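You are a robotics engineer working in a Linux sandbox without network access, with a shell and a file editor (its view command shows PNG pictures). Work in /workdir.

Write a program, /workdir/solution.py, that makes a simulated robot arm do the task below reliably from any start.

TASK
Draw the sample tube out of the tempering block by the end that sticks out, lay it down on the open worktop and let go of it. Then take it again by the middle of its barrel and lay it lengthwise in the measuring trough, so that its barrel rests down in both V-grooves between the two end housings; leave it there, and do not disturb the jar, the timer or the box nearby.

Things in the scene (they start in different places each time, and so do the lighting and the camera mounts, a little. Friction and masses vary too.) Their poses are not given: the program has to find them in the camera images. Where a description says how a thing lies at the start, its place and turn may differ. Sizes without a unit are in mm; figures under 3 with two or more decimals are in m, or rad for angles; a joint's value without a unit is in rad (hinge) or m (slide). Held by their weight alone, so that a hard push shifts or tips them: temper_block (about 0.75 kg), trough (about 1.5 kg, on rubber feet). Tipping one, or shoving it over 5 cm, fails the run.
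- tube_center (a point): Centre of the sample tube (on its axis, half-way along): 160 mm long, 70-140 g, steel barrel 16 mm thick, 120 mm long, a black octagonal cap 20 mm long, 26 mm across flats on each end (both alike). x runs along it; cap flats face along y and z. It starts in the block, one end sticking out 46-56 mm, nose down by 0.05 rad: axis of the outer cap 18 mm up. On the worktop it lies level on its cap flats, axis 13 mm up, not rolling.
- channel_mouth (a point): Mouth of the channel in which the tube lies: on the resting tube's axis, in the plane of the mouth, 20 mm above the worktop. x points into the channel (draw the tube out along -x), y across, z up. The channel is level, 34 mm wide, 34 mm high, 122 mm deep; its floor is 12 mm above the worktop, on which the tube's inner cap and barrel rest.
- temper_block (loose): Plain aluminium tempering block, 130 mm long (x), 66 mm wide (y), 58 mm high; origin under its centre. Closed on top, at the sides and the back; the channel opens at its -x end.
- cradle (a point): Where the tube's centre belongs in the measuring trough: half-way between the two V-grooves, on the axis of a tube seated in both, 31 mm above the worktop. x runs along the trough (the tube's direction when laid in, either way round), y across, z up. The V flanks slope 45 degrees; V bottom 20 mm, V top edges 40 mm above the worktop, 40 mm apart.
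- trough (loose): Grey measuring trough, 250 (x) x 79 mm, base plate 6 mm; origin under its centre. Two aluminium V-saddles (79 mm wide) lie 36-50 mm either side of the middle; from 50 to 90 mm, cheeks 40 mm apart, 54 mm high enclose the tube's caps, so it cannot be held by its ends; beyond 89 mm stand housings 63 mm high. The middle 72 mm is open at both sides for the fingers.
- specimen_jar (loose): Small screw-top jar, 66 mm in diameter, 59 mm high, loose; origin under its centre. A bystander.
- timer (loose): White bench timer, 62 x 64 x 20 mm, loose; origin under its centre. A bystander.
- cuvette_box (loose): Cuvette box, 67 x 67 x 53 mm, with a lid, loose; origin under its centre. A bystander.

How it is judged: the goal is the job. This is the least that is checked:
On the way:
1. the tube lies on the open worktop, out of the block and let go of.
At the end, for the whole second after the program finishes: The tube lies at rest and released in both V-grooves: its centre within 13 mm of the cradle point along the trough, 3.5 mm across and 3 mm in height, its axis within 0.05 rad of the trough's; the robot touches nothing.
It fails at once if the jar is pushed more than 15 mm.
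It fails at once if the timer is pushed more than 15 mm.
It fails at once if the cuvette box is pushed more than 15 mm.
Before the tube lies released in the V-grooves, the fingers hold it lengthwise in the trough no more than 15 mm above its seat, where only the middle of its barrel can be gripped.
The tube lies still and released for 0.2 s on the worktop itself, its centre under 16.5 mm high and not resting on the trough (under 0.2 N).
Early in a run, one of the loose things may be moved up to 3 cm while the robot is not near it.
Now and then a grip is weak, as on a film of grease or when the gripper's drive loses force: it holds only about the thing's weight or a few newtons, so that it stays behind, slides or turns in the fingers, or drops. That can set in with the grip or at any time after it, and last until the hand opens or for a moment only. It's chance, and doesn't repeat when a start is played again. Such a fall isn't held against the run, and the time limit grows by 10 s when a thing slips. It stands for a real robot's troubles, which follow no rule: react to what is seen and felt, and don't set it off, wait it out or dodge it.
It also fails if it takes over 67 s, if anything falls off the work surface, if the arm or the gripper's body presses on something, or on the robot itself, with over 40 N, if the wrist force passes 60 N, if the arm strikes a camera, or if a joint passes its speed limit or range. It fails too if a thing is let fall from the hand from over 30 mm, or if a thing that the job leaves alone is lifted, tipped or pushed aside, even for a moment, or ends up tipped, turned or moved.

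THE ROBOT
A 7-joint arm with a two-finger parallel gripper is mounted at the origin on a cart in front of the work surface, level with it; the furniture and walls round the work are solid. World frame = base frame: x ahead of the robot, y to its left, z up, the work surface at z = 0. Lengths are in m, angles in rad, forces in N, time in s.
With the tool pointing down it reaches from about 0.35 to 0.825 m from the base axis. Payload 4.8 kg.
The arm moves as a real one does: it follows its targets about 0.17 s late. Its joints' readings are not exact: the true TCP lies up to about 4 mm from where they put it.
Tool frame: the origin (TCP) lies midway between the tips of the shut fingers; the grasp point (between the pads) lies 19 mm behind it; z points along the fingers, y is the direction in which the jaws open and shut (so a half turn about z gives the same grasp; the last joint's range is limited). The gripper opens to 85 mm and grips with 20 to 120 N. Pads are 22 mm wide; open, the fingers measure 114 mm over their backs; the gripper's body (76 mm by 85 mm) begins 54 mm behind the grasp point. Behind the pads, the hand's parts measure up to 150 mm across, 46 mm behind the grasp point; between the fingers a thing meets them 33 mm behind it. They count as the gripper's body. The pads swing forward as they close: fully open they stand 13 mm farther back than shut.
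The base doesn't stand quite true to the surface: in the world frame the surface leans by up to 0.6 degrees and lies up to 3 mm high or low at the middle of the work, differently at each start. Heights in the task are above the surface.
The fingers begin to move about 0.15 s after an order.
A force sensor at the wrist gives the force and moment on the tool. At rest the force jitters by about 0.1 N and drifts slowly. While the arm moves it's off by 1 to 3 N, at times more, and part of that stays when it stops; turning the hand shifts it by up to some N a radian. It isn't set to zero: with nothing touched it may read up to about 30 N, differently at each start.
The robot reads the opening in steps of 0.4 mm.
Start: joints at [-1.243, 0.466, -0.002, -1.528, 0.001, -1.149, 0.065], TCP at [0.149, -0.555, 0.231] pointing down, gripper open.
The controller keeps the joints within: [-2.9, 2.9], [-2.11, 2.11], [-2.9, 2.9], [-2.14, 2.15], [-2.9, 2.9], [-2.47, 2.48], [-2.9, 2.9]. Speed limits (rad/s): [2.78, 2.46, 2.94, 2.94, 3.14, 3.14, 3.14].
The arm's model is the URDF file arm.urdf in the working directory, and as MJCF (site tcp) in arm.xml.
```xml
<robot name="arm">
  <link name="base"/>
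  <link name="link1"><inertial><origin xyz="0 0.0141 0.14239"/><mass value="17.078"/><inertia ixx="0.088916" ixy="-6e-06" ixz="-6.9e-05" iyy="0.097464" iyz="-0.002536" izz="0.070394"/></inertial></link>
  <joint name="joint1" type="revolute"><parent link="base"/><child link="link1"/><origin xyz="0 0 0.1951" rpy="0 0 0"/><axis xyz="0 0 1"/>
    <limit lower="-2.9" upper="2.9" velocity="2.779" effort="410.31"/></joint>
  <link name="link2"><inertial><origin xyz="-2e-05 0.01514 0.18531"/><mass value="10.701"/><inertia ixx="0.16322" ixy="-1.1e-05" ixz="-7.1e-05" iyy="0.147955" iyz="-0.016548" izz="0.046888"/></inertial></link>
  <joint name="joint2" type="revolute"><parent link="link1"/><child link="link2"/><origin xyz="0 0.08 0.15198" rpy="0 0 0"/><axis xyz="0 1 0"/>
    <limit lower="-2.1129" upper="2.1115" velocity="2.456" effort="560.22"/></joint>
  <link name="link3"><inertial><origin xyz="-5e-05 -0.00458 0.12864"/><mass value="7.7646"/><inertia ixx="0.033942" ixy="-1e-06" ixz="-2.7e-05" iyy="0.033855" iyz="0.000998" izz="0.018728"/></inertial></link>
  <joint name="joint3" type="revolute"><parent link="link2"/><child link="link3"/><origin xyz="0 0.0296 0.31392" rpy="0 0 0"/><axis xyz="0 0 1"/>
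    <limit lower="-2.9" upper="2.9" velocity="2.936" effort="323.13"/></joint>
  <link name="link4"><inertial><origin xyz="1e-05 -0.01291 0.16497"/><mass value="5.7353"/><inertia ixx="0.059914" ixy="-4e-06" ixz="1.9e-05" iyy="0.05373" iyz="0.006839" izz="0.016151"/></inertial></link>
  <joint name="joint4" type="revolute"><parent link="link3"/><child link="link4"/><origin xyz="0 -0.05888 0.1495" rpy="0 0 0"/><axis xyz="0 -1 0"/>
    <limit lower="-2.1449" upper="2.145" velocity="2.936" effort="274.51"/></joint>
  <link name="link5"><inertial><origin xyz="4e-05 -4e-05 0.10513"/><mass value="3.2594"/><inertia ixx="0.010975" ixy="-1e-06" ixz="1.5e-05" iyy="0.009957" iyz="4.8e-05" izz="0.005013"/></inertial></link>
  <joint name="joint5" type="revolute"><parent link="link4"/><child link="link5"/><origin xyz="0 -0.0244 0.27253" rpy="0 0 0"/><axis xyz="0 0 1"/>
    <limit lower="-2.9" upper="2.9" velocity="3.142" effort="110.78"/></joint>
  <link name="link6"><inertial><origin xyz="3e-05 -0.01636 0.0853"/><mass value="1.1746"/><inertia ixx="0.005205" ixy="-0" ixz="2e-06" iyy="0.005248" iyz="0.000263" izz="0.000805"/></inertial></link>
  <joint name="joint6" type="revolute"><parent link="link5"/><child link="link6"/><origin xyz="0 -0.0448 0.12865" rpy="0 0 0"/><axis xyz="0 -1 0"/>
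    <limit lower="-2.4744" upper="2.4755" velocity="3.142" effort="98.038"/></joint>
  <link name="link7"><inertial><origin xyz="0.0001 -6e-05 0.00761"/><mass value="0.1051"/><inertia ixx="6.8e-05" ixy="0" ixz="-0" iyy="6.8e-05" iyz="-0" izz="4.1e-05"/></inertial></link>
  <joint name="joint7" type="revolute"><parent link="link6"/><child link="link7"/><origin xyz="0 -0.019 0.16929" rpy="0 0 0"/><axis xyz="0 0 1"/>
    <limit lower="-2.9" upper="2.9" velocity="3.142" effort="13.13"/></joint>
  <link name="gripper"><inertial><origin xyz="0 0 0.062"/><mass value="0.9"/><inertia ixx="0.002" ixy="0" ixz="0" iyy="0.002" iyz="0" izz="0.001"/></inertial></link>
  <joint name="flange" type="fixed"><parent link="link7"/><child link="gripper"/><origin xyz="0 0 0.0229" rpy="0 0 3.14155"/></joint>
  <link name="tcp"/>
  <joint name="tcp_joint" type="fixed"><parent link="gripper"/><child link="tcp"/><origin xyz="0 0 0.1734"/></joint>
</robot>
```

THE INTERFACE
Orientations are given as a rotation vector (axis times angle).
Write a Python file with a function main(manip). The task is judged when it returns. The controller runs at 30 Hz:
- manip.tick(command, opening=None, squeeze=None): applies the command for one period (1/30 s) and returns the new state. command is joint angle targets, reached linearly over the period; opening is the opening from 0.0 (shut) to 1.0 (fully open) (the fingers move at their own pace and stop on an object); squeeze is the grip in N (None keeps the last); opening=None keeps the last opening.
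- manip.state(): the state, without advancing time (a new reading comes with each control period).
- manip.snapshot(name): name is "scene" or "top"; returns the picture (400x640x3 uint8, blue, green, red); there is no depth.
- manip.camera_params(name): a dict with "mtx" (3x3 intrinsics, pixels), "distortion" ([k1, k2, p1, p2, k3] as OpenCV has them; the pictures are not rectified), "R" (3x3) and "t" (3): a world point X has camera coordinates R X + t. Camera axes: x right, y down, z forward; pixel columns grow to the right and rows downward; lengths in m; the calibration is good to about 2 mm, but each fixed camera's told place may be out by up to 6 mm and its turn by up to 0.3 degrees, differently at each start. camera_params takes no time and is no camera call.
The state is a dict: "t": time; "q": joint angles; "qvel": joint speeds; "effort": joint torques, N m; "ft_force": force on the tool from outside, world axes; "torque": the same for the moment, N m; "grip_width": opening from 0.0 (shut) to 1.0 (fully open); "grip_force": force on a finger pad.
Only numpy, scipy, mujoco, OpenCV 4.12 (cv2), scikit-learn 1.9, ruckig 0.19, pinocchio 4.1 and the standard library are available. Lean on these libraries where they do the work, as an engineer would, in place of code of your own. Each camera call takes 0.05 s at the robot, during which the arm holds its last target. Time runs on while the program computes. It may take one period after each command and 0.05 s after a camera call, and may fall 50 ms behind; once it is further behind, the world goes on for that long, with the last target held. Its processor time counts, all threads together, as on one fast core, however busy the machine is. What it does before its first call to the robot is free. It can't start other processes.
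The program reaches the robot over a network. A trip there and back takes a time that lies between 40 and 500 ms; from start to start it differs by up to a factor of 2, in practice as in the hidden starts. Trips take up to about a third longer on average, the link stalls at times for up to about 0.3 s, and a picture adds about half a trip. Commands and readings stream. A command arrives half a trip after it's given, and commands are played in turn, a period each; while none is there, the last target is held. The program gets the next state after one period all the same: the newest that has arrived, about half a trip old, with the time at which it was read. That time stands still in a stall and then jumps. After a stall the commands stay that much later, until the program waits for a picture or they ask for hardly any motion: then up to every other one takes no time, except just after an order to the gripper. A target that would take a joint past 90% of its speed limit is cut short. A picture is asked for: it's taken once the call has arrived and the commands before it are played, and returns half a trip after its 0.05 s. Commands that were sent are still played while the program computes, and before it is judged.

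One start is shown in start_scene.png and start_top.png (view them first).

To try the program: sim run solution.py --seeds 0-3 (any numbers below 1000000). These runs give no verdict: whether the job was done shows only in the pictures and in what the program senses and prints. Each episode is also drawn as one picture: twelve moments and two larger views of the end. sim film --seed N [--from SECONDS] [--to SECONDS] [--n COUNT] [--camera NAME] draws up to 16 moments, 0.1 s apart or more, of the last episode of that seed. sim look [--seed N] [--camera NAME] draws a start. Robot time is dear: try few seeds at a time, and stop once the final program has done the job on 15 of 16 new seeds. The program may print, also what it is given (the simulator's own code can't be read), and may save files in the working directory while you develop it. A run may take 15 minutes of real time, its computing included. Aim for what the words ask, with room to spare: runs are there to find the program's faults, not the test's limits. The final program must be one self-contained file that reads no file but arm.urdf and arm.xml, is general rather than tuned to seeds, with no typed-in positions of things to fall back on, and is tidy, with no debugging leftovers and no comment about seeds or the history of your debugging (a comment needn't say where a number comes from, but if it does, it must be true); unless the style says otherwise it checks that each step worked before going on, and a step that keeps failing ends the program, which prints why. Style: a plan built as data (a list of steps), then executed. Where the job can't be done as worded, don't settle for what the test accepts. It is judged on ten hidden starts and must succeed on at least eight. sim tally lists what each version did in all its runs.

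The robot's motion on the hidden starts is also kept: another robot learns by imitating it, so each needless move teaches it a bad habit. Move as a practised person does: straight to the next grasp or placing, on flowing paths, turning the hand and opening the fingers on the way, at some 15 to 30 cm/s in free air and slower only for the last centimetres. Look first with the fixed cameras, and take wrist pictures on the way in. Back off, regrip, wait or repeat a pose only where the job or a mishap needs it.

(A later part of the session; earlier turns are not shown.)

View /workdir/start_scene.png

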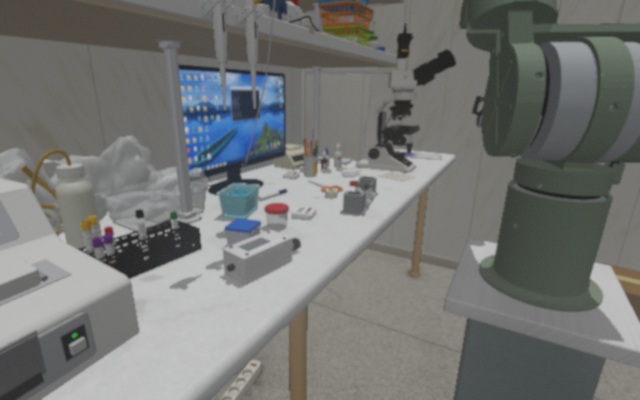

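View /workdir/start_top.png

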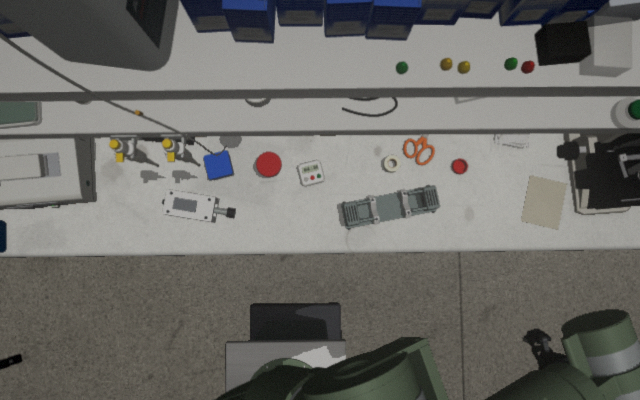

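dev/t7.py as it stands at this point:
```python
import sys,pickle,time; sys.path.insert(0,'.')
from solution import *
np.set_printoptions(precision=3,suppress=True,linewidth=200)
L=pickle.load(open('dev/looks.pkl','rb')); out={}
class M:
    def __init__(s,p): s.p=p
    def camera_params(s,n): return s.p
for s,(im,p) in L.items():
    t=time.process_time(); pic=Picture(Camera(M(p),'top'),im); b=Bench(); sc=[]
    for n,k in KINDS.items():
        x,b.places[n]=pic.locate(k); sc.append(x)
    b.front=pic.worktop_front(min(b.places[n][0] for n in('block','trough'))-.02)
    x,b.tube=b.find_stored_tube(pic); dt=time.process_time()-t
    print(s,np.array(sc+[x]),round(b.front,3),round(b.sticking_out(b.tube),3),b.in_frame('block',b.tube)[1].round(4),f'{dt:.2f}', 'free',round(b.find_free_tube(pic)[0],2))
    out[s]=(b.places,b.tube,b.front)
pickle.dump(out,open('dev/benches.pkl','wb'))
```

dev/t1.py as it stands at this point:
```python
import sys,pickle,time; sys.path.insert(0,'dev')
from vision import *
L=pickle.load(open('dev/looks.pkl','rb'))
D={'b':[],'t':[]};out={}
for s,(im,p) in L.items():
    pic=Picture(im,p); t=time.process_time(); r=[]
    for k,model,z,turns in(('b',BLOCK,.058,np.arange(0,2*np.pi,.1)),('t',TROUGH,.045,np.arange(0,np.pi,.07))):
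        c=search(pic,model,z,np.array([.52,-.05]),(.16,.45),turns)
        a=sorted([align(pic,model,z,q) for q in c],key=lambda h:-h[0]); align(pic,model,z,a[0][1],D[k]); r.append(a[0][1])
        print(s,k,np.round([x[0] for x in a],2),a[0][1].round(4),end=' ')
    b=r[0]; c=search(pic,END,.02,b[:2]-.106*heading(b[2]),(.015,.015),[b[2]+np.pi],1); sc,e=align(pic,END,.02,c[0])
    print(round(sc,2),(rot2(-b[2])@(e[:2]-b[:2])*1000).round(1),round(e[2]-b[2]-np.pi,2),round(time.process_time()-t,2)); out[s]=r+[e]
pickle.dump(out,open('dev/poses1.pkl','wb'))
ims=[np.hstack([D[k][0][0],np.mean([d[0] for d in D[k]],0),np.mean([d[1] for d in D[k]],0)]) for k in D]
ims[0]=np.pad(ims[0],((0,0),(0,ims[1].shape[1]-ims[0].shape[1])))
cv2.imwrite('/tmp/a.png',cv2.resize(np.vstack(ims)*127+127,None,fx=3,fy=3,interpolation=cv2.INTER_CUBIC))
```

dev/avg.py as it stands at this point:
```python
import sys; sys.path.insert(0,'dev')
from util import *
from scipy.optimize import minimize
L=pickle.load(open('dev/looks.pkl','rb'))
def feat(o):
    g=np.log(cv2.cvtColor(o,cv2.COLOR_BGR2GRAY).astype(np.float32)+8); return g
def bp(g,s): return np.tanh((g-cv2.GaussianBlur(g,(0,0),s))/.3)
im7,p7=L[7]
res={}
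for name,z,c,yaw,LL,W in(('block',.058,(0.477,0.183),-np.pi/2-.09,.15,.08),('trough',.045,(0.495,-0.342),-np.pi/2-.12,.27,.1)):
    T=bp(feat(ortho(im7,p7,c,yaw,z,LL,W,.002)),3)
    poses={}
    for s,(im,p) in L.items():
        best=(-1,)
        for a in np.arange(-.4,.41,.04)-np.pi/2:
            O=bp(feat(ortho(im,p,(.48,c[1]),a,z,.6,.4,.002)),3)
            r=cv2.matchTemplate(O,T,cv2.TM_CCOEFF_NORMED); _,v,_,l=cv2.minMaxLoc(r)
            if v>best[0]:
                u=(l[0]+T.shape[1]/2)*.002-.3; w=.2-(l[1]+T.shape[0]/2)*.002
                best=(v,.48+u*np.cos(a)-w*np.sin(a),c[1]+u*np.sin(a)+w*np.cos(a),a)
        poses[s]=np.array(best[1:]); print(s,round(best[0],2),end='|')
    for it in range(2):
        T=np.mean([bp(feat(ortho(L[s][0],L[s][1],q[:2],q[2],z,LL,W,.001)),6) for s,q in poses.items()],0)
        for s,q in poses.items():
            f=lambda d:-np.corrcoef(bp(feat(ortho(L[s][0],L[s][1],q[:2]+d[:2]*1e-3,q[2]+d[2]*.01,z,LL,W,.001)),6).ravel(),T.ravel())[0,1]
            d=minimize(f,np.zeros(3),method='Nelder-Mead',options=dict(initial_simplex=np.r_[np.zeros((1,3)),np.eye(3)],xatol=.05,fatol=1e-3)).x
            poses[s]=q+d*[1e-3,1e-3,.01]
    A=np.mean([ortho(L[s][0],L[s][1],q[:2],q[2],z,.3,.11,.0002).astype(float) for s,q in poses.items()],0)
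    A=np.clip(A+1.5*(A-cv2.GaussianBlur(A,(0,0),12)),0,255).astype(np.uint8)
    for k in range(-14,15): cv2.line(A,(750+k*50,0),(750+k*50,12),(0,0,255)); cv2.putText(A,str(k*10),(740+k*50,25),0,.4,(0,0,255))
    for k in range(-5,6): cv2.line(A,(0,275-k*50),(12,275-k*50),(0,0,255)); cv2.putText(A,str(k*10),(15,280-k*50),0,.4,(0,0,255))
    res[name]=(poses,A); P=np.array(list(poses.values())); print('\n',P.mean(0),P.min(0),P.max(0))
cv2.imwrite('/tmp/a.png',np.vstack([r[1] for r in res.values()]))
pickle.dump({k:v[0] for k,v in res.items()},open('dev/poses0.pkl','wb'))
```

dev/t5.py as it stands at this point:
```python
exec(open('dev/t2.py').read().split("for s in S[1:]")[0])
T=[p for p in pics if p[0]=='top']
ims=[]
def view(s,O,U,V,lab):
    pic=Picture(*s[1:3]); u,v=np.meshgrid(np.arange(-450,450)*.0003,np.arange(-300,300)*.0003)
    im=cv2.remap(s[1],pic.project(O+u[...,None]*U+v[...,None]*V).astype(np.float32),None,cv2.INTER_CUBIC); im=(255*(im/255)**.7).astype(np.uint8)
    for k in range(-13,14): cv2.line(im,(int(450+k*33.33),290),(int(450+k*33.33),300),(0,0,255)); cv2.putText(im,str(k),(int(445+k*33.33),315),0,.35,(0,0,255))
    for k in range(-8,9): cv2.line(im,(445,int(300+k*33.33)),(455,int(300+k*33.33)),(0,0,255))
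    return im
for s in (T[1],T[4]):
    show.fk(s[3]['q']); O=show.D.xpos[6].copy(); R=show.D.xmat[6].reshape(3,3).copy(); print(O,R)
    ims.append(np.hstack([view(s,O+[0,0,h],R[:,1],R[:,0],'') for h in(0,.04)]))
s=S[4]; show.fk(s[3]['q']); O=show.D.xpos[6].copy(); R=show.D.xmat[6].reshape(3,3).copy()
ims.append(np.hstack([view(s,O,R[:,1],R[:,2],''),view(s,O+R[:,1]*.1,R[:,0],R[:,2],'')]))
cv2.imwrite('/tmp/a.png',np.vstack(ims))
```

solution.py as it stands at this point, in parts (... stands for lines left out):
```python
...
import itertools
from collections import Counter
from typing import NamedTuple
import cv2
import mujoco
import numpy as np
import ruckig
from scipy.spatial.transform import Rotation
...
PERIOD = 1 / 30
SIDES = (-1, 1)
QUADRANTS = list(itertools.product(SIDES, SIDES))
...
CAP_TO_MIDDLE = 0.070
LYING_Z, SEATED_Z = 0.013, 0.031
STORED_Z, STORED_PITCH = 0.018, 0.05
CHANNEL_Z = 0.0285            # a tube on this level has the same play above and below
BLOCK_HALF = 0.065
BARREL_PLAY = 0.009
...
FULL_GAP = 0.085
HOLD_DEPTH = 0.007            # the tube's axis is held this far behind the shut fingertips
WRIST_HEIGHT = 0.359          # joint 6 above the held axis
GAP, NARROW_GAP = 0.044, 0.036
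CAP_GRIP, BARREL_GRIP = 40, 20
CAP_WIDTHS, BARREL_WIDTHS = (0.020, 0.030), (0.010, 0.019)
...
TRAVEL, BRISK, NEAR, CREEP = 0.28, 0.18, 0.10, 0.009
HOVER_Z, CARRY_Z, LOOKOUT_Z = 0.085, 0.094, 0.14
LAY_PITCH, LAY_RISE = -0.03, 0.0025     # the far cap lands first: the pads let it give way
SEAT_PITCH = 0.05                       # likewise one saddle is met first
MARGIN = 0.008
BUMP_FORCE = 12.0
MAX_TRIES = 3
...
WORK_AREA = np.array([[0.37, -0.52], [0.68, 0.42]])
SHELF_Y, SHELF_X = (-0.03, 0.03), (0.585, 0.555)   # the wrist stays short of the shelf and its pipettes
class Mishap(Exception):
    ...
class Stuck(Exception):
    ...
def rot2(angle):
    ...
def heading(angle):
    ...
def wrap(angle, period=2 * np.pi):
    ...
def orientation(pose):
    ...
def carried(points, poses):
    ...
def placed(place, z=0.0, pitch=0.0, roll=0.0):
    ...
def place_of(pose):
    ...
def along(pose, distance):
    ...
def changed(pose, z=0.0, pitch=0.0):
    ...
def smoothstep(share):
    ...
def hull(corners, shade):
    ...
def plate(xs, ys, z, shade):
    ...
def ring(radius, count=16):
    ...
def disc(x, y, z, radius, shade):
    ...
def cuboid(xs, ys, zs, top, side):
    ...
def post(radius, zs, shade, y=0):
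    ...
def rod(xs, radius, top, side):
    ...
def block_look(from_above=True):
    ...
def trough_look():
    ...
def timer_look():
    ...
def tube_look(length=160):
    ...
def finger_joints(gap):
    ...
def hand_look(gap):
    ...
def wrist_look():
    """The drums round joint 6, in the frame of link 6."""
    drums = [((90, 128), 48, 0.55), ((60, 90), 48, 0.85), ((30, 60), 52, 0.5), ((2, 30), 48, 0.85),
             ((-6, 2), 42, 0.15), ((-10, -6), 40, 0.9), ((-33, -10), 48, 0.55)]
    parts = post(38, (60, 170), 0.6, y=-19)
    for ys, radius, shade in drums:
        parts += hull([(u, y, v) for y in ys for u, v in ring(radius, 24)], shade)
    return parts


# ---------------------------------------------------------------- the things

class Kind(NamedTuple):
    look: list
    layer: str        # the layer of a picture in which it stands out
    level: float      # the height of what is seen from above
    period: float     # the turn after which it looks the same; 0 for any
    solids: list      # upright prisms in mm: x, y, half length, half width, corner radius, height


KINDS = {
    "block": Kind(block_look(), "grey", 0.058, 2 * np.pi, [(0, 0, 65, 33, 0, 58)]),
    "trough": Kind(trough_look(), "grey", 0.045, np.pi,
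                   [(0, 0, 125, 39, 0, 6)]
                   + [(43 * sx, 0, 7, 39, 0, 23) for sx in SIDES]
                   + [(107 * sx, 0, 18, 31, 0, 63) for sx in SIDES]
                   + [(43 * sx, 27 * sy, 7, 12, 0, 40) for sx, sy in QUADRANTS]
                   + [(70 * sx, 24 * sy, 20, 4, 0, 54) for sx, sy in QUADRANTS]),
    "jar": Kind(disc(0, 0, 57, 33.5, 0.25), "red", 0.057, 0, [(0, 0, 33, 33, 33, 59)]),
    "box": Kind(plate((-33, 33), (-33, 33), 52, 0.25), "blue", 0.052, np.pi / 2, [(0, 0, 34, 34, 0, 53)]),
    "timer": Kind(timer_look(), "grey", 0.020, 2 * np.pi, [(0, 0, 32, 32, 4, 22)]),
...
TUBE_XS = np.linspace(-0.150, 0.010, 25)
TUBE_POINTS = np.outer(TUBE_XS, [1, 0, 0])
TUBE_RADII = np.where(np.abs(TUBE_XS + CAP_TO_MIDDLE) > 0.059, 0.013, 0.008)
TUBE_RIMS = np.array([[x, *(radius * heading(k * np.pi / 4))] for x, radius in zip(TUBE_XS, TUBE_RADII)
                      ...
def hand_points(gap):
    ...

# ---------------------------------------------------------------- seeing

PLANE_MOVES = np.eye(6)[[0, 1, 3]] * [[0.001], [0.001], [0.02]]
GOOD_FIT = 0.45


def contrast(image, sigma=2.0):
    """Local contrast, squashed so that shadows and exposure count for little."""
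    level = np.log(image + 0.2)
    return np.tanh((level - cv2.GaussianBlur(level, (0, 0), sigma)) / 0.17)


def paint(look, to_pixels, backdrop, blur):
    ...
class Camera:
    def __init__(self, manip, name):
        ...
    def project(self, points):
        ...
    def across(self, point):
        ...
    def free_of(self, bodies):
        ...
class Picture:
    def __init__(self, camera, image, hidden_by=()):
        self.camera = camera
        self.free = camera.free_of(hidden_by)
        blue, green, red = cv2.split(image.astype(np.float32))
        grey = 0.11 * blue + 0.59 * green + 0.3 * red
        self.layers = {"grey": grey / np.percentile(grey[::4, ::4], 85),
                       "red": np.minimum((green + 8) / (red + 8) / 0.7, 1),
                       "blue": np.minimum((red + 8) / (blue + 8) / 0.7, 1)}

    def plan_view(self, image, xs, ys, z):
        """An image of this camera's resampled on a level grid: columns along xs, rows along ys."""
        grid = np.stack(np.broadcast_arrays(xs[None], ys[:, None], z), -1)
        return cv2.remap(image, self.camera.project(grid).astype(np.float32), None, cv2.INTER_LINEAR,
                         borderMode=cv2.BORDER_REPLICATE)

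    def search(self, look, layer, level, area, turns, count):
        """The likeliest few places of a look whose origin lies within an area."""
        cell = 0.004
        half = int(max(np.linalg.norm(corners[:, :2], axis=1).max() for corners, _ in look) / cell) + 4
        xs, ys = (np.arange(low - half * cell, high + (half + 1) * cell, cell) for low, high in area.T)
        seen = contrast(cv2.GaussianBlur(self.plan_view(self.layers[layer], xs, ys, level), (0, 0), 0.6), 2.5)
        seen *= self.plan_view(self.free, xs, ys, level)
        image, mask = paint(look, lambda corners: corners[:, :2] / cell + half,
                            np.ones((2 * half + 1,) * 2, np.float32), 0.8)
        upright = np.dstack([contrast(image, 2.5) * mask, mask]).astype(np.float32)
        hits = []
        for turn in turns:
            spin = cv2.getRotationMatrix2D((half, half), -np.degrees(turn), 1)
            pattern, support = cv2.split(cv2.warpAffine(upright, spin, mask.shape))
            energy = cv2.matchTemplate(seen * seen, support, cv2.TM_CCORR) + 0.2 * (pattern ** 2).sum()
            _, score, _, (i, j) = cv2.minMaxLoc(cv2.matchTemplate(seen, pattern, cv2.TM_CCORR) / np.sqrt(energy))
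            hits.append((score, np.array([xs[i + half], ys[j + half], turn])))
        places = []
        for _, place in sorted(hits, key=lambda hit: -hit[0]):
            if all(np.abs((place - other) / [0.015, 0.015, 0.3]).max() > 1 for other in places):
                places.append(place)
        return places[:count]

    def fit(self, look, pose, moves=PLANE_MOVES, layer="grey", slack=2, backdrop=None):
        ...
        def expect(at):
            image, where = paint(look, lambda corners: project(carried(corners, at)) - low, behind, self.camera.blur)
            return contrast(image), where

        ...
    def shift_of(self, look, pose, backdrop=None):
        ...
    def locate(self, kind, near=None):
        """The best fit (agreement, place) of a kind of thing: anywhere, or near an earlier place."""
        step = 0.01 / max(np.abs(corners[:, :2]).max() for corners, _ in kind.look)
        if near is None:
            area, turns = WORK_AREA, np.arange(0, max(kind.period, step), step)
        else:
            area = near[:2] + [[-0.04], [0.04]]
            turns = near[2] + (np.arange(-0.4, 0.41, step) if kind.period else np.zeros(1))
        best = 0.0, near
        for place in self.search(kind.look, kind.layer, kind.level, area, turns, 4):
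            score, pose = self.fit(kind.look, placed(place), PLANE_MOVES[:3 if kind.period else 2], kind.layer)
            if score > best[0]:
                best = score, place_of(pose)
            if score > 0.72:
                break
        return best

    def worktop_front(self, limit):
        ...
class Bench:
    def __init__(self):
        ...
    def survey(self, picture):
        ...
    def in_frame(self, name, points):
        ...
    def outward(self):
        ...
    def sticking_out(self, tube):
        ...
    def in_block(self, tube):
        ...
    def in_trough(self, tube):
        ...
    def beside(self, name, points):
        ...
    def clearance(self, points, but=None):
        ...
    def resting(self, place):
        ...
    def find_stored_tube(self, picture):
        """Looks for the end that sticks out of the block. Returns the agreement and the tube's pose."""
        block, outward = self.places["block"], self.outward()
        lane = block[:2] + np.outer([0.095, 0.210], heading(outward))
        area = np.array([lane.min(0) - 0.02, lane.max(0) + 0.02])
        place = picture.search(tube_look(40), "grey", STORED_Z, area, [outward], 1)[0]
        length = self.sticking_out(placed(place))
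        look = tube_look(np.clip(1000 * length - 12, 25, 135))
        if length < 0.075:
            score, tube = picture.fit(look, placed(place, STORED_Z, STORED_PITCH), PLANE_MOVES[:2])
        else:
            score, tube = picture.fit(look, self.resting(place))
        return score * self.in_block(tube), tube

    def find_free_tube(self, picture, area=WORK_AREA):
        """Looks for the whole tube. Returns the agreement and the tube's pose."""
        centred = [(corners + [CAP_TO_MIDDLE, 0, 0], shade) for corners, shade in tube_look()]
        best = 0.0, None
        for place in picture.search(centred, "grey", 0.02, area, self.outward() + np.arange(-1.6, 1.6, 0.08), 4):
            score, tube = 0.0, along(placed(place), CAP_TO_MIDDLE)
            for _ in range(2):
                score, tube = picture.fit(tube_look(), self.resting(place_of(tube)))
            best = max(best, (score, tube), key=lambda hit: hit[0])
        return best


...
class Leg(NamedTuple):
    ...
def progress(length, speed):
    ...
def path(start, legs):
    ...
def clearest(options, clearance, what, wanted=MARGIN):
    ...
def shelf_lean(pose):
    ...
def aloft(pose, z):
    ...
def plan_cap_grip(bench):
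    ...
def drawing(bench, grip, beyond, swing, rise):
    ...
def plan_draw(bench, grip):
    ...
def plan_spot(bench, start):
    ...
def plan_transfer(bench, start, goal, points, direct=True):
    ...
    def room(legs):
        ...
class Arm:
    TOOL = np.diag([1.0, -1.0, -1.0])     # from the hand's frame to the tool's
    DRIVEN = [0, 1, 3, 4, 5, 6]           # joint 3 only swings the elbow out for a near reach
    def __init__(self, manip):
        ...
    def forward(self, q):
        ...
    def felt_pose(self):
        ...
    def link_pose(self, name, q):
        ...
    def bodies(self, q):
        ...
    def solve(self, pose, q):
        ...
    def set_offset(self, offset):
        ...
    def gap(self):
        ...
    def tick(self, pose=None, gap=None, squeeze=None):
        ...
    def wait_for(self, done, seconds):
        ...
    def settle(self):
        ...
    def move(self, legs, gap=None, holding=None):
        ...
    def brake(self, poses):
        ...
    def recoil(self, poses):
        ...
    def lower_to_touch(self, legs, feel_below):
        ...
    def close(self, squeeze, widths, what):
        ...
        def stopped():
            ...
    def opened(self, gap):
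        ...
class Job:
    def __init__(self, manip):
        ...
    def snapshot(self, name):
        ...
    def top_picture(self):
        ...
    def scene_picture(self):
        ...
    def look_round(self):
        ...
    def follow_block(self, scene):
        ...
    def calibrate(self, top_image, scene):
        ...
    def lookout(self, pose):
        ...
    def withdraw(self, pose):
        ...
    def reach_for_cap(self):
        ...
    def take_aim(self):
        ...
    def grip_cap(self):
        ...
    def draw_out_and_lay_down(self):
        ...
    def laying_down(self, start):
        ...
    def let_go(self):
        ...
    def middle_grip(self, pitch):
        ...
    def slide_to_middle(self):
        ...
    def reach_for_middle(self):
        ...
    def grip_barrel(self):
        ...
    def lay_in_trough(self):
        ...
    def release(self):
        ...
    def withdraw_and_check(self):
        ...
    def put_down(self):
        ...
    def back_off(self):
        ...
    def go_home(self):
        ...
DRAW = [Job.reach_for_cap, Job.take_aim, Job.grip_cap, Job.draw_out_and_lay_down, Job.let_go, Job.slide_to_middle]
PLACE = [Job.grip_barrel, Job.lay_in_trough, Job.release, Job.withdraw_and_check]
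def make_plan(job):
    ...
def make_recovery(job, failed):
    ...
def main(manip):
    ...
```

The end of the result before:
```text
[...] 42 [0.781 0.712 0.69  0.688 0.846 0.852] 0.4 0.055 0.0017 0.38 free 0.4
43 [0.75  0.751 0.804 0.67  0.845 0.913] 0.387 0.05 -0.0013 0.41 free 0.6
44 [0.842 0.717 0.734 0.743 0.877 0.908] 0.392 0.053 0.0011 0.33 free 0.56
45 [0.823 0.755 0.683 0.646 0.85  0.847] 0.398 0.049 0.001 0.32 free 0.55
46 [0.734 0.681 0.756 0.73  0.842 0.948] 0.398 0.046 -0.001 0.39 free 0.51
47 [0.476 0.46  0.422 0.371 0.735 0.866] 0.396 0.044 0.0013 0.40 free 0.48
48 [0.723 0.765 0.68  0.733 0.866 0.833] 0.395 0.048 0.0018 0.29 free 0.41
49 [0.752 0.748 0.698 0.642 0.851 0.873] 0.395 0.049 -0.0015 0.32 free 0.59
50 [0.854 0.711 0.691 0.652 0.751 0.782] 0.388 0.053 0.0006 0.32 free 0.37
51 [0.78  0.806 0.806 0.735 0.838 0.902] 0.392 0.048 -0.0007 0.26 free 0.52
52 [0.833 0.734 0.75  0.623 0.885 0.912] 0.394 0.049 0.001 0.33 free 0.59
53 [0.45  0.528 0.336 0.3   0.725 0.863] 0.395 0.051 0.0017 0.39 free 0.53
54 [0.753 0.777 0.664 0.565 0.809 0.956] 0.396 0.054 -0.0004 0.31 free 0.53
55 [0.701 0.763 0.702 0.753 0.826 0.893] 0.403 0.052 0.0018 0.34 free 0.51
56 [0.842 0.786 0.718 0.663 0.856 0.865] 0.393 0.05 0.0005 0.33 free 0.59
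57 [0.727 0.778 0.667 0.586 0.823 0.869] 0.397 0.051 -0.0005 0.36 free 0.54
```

```bash
cd /workdir; cat > dev/t8.py <<'E'
import sys,pickle,time; sys.path.insert(0,'.')
import solution
src=open('solution.py').read()
np.set_printoptions(precision=3,suppress=True,linewidth=200) if 0 else 0
import numpy as np
L=pickle.load(open('dev/looks.pkl','rb')); P0=pickle.load(open('dev/poses0.pkl','rb'))
class M:
    def __init__(s,p): s.p=p
    def camera_params(s,n): return s.p
for bl,sg in((.6,2.5),(.6,4),(1,2.5),(1,4),(1,6),(1.5,6)):
    g={}; exec(src.replace("(0, 0), 0.6), 2.5)",f"(0, 0), {bl}), {sg})").replace("np.float32), 0.8)",f"np.float32), {np.hypot(bl,.5)})").replace("contrast(image, 2.5)",f"contrast(image, {sg})").replace("places.append(place)","places.append(place); SC.append(_)")+"\nSC=[]",g)
    for n in('block','trough'):
        k=g['KINDS'][n]; R=[]
        for s,(im,p) in L.items():
            pic=g['Picture'](g['Camera'](M(p),'top'),im); g['SC'].clear(); step=.08
            c=pic.search(k.look,k.layer,k.level,g['WORK_AREA'],np.arange(0,k.period,step),20); t=P0[n][s]
            ok=[np.linalg.norm(x[:2]-t[:2])<.013 and abs(g['wrap'](x[2]-t[2],np.pi))<.1 for x in c]
            far=[v for v,x in zip(g['SC'],c) if np.linalg.norm(x[:2]-t[:2])>.03]
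            R.append(g['SC'][ok.index(True)]/far[0] if any(ok) else 0)
        print(bl,sg,n,np.sort(R)[:8].round(2),np.median(R).round(2))
import cv2
ims=[]
for s in(0,2,35,12):
    pic=solution.Picture(solution.Camera(M(L[s][1]),'top'),L[s][0]); ims.append(np.hstack([pic.layers[k][135:215,190:330] for k in('red','blue')]))
cv2.imwrite('/tmp/a.png',cv2.resize((np.vstack(ims)*255).astype(np.uint8),None,fx=4,fy=4,interpolation=cv2.INTER_NEAREST))
E
OMP_NUM_THREADS=1 OPENBLAS_NUM_THREADS=1 python dev/t8.py
```

View /tmp/a.png

```text
0.6 2.5 block [0.88 1.05 1.1  1.12 1.13 1.13 1.16 1.18] 1.34
0.6 2.5 trough [0.   0.   0.   0.87 0.93 0.99 1.01 1.03] 1.35
0.6 4 block [0.   0.   0.95 1.   1.   1.01 1.03 1.04] 1.22
0.6 4 trough [0.   1.25 1.29 1.34 1.35 1.4  1.41 1.41] 1.6
1 2.5 block [0.   0.   1.   1.   1.02 1.02 1.02 1.04] 1.24
1 2.5 trough [0.   0.   1.04 1.08 1.09 1.1  1.12 1.18] 1.39
1 4 block [0.   0.   0.   0.   0.   0.9  0.92 0.93] 1.13
1 4 trough [0.   1.27 1.29 1.35 1.36 1.38 1.4  1.41] 1.59
1 6 block [0. 0. 0. 0. 0. 0. 0. 0.] 1.08
1 6 trough [1.17 1.17 1.41 1.44 1.46 1.5  1.5  1.5 ] 1.69
1.5 6 block [0. 0. 0. 0. 0. 0. 0. 0.] 0.97
1.5 6 trough [1.01 1.27 1.41 1.42 1.43 1.45 1.46 1.46] 1.62
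```

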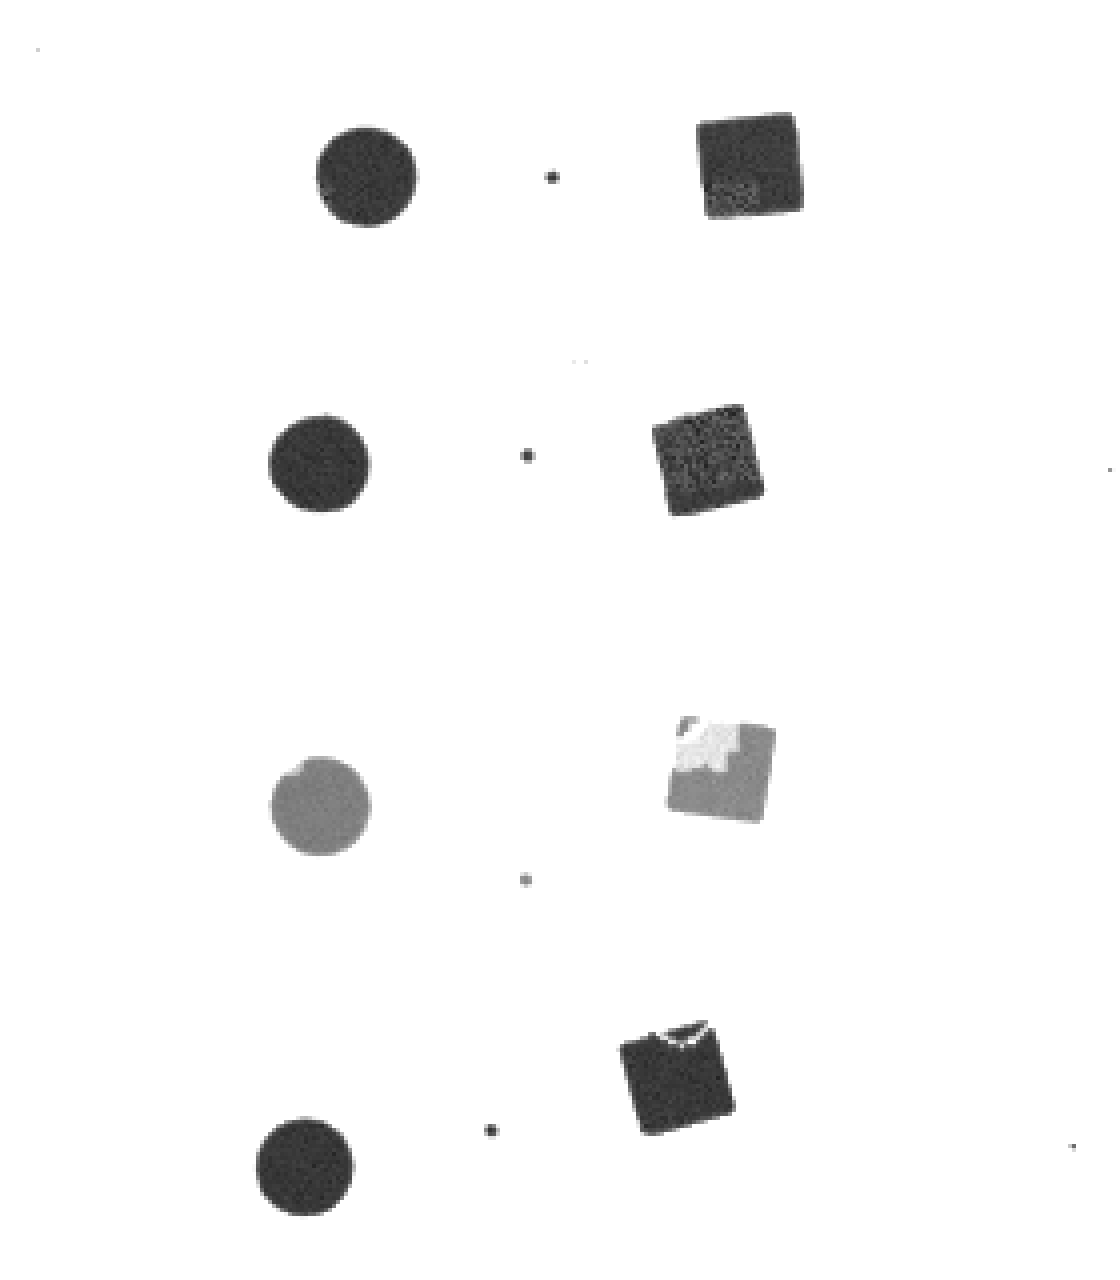

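```bash
cd /workdir; python - <<'E'
s=open('solution.py').read()
def R(a,b,n=1):
    global s
    assert s.count(a)>=1,a
    s=s.replace(a,b)
R('''    level: float      # the height of what is seen from above
''','''    level: float      # the height of what is seen from above
    grain: float      # the size of the details by which it is searched for
''')
R('"grey", 0.058, 2','"grey", 0.058, 0.003, 2'); R('"grey", 0.045, np','"grey", 0.045, 0.007, np')
R('disc(0, 0, 57, 33.5, 0.25), "red", 0.057, 0,','disc(0, 0, 57, 32.5, 0.55), "red", 0.057, 0.006, 0,')
R('plate((-33, 33), (-33, 33), 52, 0.25), "blue", 0.052,','plate((-32, 32), (-32, 32), 52, 0.55), "blue", 0.052, 0.006,')
R('"grey", 0.020, 2','"grey", 0.020, 0.003, 2')
R('np.minimum((green + 8) / (red + 8) / 0.7, 1)','np.clip((green + 8) / (red + 8) / 0.8, 0.55, 1)')
R('np.minimum((red + 8) / (blue + 8) / 0.7, 1)','np.clip((red + 8) / (blue + 8) / 0.8, 0.55, 1)')
R('def search(self, look, layer, level, area, turns, count):','def search(self, look, layer, level, cell, area, turns, count):')
R('        cell = 0.004\n','')
R('''        seen = contrast(cv2.GaussianBlur(self.plan_view(self.layers[layer], xs, ys, level), (0, 0), 0.6), 2.5)
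        seen *= self.plan_view(self.free, xs, ys, level)
''','''        smooth = cv2.GaussianBlur(self.layers[layer], (0, 0), cell / 0.006)
        seen = contrast(self.plan_view(smooth, xs, ys, level)) * self.plan_view(self.free, xs, ys, level)
''')
R('np.float32), 0.8)','np.float32), 0.65)'); R('contrast(image, 2.5)','contrast(image)')
R('def contrast(image, sigma=2.0):','def contrast(image):'); R('(0, 0), sigma))','(0, 0), 2.0))')
R('step = 0.01 / max(np.abs(corners[:, :2]).max() for corners, _ in kind.look)','step = 0.007 / max(np.abs(corners[:, :2]).max() for corners, _ in kind.look)')
R('kind.level, area','kind.level, kind.grain, area'); R('"grey", STORED_Z, area','"grey", STORED_Z, 0.003, area'); R('"grey", 0.02, area','"grey", 0.02, 0.004, area')
R('kind.period else 2], kind.layer)','kind.period else 2], kind.layer, slack=4)')
open('solution.py','w').write(s)
E
OMP_NUM_THREADS=1 OPENBLAS_NUM_THREADS=1 python dev/t7.py
```

```text
0 [0.847 0.738 0.877 0.897 0.828 0.829] 0.39 0.047 0.0012 0.45 free 0.48
1 [0.713 0.751 0.822 0.745 0.87  0.905] 0.397 0.052 0.0009 0.45 free 0.57
2 [0.775 0.736 0.854 0.83  0.807 0.761] 0.396 0.048 0.001 0.43 free 0.5
3 [0.792 0.726 0.828 0.885 0.874 0.891] 0.391 0.055 -0.0001 0.38 free 0.49
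4 [0.861 0.742 0.896 0.776 0.786 0.935] 0.388 0.05 -0.0003 0.30 free 0.59
5 [0.693 0.742 0.835 0.834 0.81  0.899] 0.397 0.054 -0.0005 0.40 free 0.54
6 [0.734 0.783 0.889 0.875 0.818 0.93 ] 0.394 0.045 0.0009 0.31 free 0.55
7 [0.811 0.794 0.839 0.803 0.837 0.925] 0.386 0.054 0.0019 0.39 free 0.32
8 [0.812 0.781 0.836 0.829 0.821 0.904] 0.397 0.047 0.0003 0.36 free 0.53
9 [0.658 0.753 0.879 0.81  0.841 0.864] 0.4 0.048 0.0012 0.37 free 0.45
10 [0.766 0.749 0.912 0.882 0.885 0.946] 0.393 0.05 -0.0014 0.33 free 0.62
11 [0.818 0.734 0.9   0.723 0.836 0.836] 0.398 0.054 0.0022 0.32 free 0.5
12 [0.523 0.44  0.821 0.757 0.723 0.877] 0.4 0.048 -0.0017 0.38 free 0.54
13 [0.709 0.734 0.848 0.89  0.896 0.909] 0.391 0.054 0.0014 0.36 free 0.54
14 [0.737 0.626 0.857 0.863 0.855 0.871] 0.396 0.049 0.0006 0.38 free 0.58
15 [0.734 0.184 0.925 0.912 0.799 0.939] 0.398 0.05 -0.0011 0.35 free 0.61
16 [0.666 0.737 0.824 0.78  0.845 0.872] 0.397 0.048 -0.0008 0.36 free 0.54
17 [0.655 0.777 0.943 0.873 0.839 0.89 ] 0.394 0.053 0.0002 0.32 free 0.5
18 [0.713 0.799 0.827 0.832 0.861 0.921] 0.4 0.045 0.0003 0.35 free 0.51
19 [0.703 0.7   0.845 0.829 0.858 0.92 ] 0.398 0.051 0.0007 0.42 free 0.57
20 [0.632 0.68  0.842 0.709 0.809 0.915] 0.389 0.052 -0.0011 0.40 free 0.6
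21 [0.658 0.741 0.927 0.779 0.828 0.896] 0.392 0.048 0.0015 0.33 free 0.57
22 [0.756 0.752 0.845 0.859 0.824 0.918] 0.388 0.05 0.0012 0.38 free 0.57
23 [0.785 0.569 0.89  0.861 0.825 0.92 ] 0.396 0.049 0.0005 0.37 free 0.57
24 [0.558 0.723 0.928 0.879 0.787 0.876] 0.399 0.049 0.0014 0.34 free 0.58
25 [0.815 0.703 0.864 0.903 0.85  0.866] 0.399 0.055 -0.0004 0.35 free 0.49
26 [0.761 0.68  0.847 0.889 0.858 0.879] 0.394 0.048 0.0001 0.34 free 0.5
27 [0.65  0.767 0.816 0.796 0.833 0.923] 0.396 0.045 0.0013 0.39 free 0.52
28 [0.718 0.76  0.812 0.864 0.86  0.891] 0.399 0.054 0.0 0.37 free 0.52
29 [0.722 0.781 0.84  0.744 0.889 0.922] 0.389 0.054 -0.0015 0.37 free 0.54
30 [0.526 0.515 0.892 0.844 0.783 0.893] 0.399 0.045 0.0007 0.37 free 0.51
31 [0.767 0.195 0.906 0.809 0.797 0.848] 0.266 0.049 -0.0003 0.37 free 0.56
32 [0.779 0.734 0.853 0.819 0.808 0.902] 0.389 0.048 0.0007 0.32 free 0.59
33 [0.83  0.527 0.778 0.826 0.836 0.88 ] 0.383 0.049 0.0003 0.35 free 0.6
34 [0.779 0.71  0.875 0.905 0.854 0.915] 0.387 0.051 0.0007 0.33 free 0.61
35 [0.796 0.75  0.922 0.716 0.816 0.79 ] 0.407 0.054 0.0002 0.33 free 0.45
36 [0.715 0.78  0.916 0.764 0.853 0.907] 0.398 0.048 0.0014 0.34 free 0.54
37 [0.824 0.74  0.9   0.755 0.795 0.899] 0.397 0.051 0.0006 0.39 free 0.56
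38 [0.793 0.708 0.938 0.87  0.804 0.863] 0.395 0.046 -0.0008 0.39 free 0.49
39 [0.771 0.709 0.812 0.766 0.849 0.911] 0.391 0.049 0.0001 0.37 free 0.58
40 [0.766 0.644 0.945 0.902 0.858 0.87 ] 0.398 0.048 0.0017 0.34 free 0.53
41 [0.844 0.785 0.934 0.837 0.872 0.933] 0.395 0.047 0.0018 0.34 free 0.54
42 [0.774 0.708 0.954 0.915 0.848 0.847] 0.4 0.055 0.0024 0.35 free 0.48
43 [0.752 0.755 0.814 0.672 0.845 0.91 ] 0.387 0.05 -0.0011 0.36 free 0.6
44 [0.841 0.718 0.815 0.808 0.873 0.903] 0.392 0.053 0.0014 0.37 free 0.56
45 [0.826 0.753 0.842 0.815 0.851 0.849] 0.396 0.049 0.0009 0.31 free 0.55
46 [0.731 0.682 0.904 0.798 0.841 0.95 ] 0.398 0.046 -0.0006 0.40 free 0.55
47 [0.461 0.464 0.834 0.769 0.742 0.87 ] 0.398 0.044 0.0001 0.50 free 0.47
48 [0.724 0.829 0.851 0.748 0.866 0.837] 0.394 0.048 0.0013 0.37 free 0.53
49 [0.75  0.748 0.865 0.795 0.851 0.873] 0.395 0.049 -0.0016 0.36 free 0.59
50 [0.856 0.708 0.823 0.777 0.75  0.77 ] 0.388 0.053 0.0009 0.37 free 0.43
51 [0.78  0.802 0.817 0.747 0.838 0.91 ] 0.392 0.048 -0.0012 0.32 free 0.52
52 [0.831 0.717 0.858 0.799 0.882 0.91 ] 0.394 0.05 0.0013 0.36 free 0.59
53 [0.452 0.526 0.762 0.67  0.717 0.862] 0.397 0.052 0.0029 0.43 free 0.53
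54 [0.754 0.776 0.937 0.81  0.821 0.957] 0.396 0.055 -0.0001 0.31 free 0.53
55 [0.698 0.765 0.87  0.863 0.827 0.89 ] 0.403 0.052 0.0024 0.39 free 0.5
56 [0.843 0.785 0.821 0.723 0.857 0.868] 0.392 0.049 -0.0002 0.40 free 0.59
57 [0.727 0.766 0.937 0.882 0.824 0.869] 0.397 0.05 -0.0003 0.35 free 0.54
```

```bash
cd /workdir; cat > dev/t9.py <<'E'
import sys,pickle,time; sys.path.insert(0,'.')
from solution import *
np.set_printoptions(precision=3,suppress=True,linewidth=200)
L=pickle.load(open('dev/looks.pkl','rb')); P0=pickle.load(open('dev/poses0.pkl','rb'))
class M:
    def __init__(s,p): s.p=p
    def camera_params(s,n): return s.p
k=KINDS['trough']; ims=[]
for s in(15,31,23,14):
    pic=Picture(Camera(M(L[s][1]),'top'),L[s][0]); t=P0['trough'][s]; print(s,t+[0,0,np.pi],pic.fit(k.look,placed(t+[0,0,np.pi]),slack=4))
    for c in pic.search(k.look,k.layer,k.level,k.grain,WORK_AREA,np.arange(0,np.pi,.056),4): print('   ',c,pic.fit(k.look,placed(c),slack=4))
    ims.append(L[s][0][160:260,330:500])
cv2.imwrite('/tmp/a.png',cv2.resize(np.vstack([np.hstack(ims[:2]),np.hstack(ims[2:])]),None,fx=5,fy=5,interpolation=cv2.INTER_CUBIC))
E
python dev/t9.py
```

View /tmp/a.png

```text
15 [ 0.49  -0.296  1.798] (0.6082537174224854, array([ 0.494, -0.302,  0.   ,  1.789,  0.   ,  0.   ]))
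    [ 0.489 -0.282  1.792] (0.18389536440372467, array([ 0.487, -0.271,  0.   ,  1.787,  0.   ,  0.   ]))
    [0.531 0.173 0.28 ] (0.11274796724319458, array([0.536, 0.178, 0.   , 0.279, 0.   , 0.   ]))
    [0.608 0.054 0.   ] (0.14224012196063995, array([0.597, 0.059, 0.   , 0.002, 0.   , 0.   ]))
    [0.566 0.271 2.184] (0.09850338101387024, array([0.566, 0.276, 0.   , 2.183, 0.   , 0.   ]))
31 [ 0.485 -0.299  1.878] (0.6282294392585754, array([ 0.489, -0.304,  0.   ,  1.866,  0.   ,  0.   ]))
    [ 0.482 -0.282  1.848] (0.16288092732429504, array([ 0.482, -0.274,  0.   ,  1.856,  0.   ,  0.   ]))
    [ 0.37  -0.331  1.568] (0.19545632600784302, array([ 0.37 , -0.32 ,  0.   ,  1.568,  0.   ,  0.   ]))
    [0.496 0.159 0.   ] (0.10499822348356247, array([0.493, 0.167, 0.   , 0.001, 0.   , 0.   ]))
    [0.496 0.159 3.136] (0.10592633485794067, array([0.493, 0.167, 0.   , 3.136, 0.   , 0.   ]))
23 [ 0.528 -0.282  1.503] (0.673642635345459, array([ 0.531, -0.288,  0.   ,  1.491,  0.   ,  0.   ]))
    [ 0.524 -0.282  1.456] (0.5685519576072693, array([ 0.53 , -0.288,  0.   ,  1.467,  0.   ,  0.   ]))
    [ 0.496 -0.457  1.288] (0.16304801404476166, array([ 0.499, -0.462,  0.   ,  1.29 ,  0.   ,  0.   ]))
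    [0.37  0.068 0.112] (0.07505643367767334, array([0.365, 0.068, 0.   , 0.113, 0.   , 0.   ]))
    [ 0.601 -0.38   3.08 ] (0.06812571734189987, array([ 0.604, -0.377,  0.   ,  3.081,  0.   ,  0.   ]))
14 [ 0.523 -0.298  1.332] (0.6271185278892517, array([ 0.525, -0.304,  0.   ,  1.318,  0.   ,  0.   ]))
    [ 0.524 -0.296  1.344] (0.6257967352867126, array([ 0.524, -0.304,  0.   ,  1.318,  0.   ,  0.   ]))
    [0.629 0.278 1.568] (0.16420705616474152, array([0.629, 0.289, 0.   , 1.569, 0.   , 0.   ]))
    [0.454 0.033 1.68 ] (0.14629797637462616, array([0.457, 0.033, 0.   , 1.68 , 0.   , 0.   ]))
    [0.538 0.18  0.112] (0.14152264595031738, array([0.538, 0.19 , 0.   , 0.112, 0.   , 0.   ]))
```

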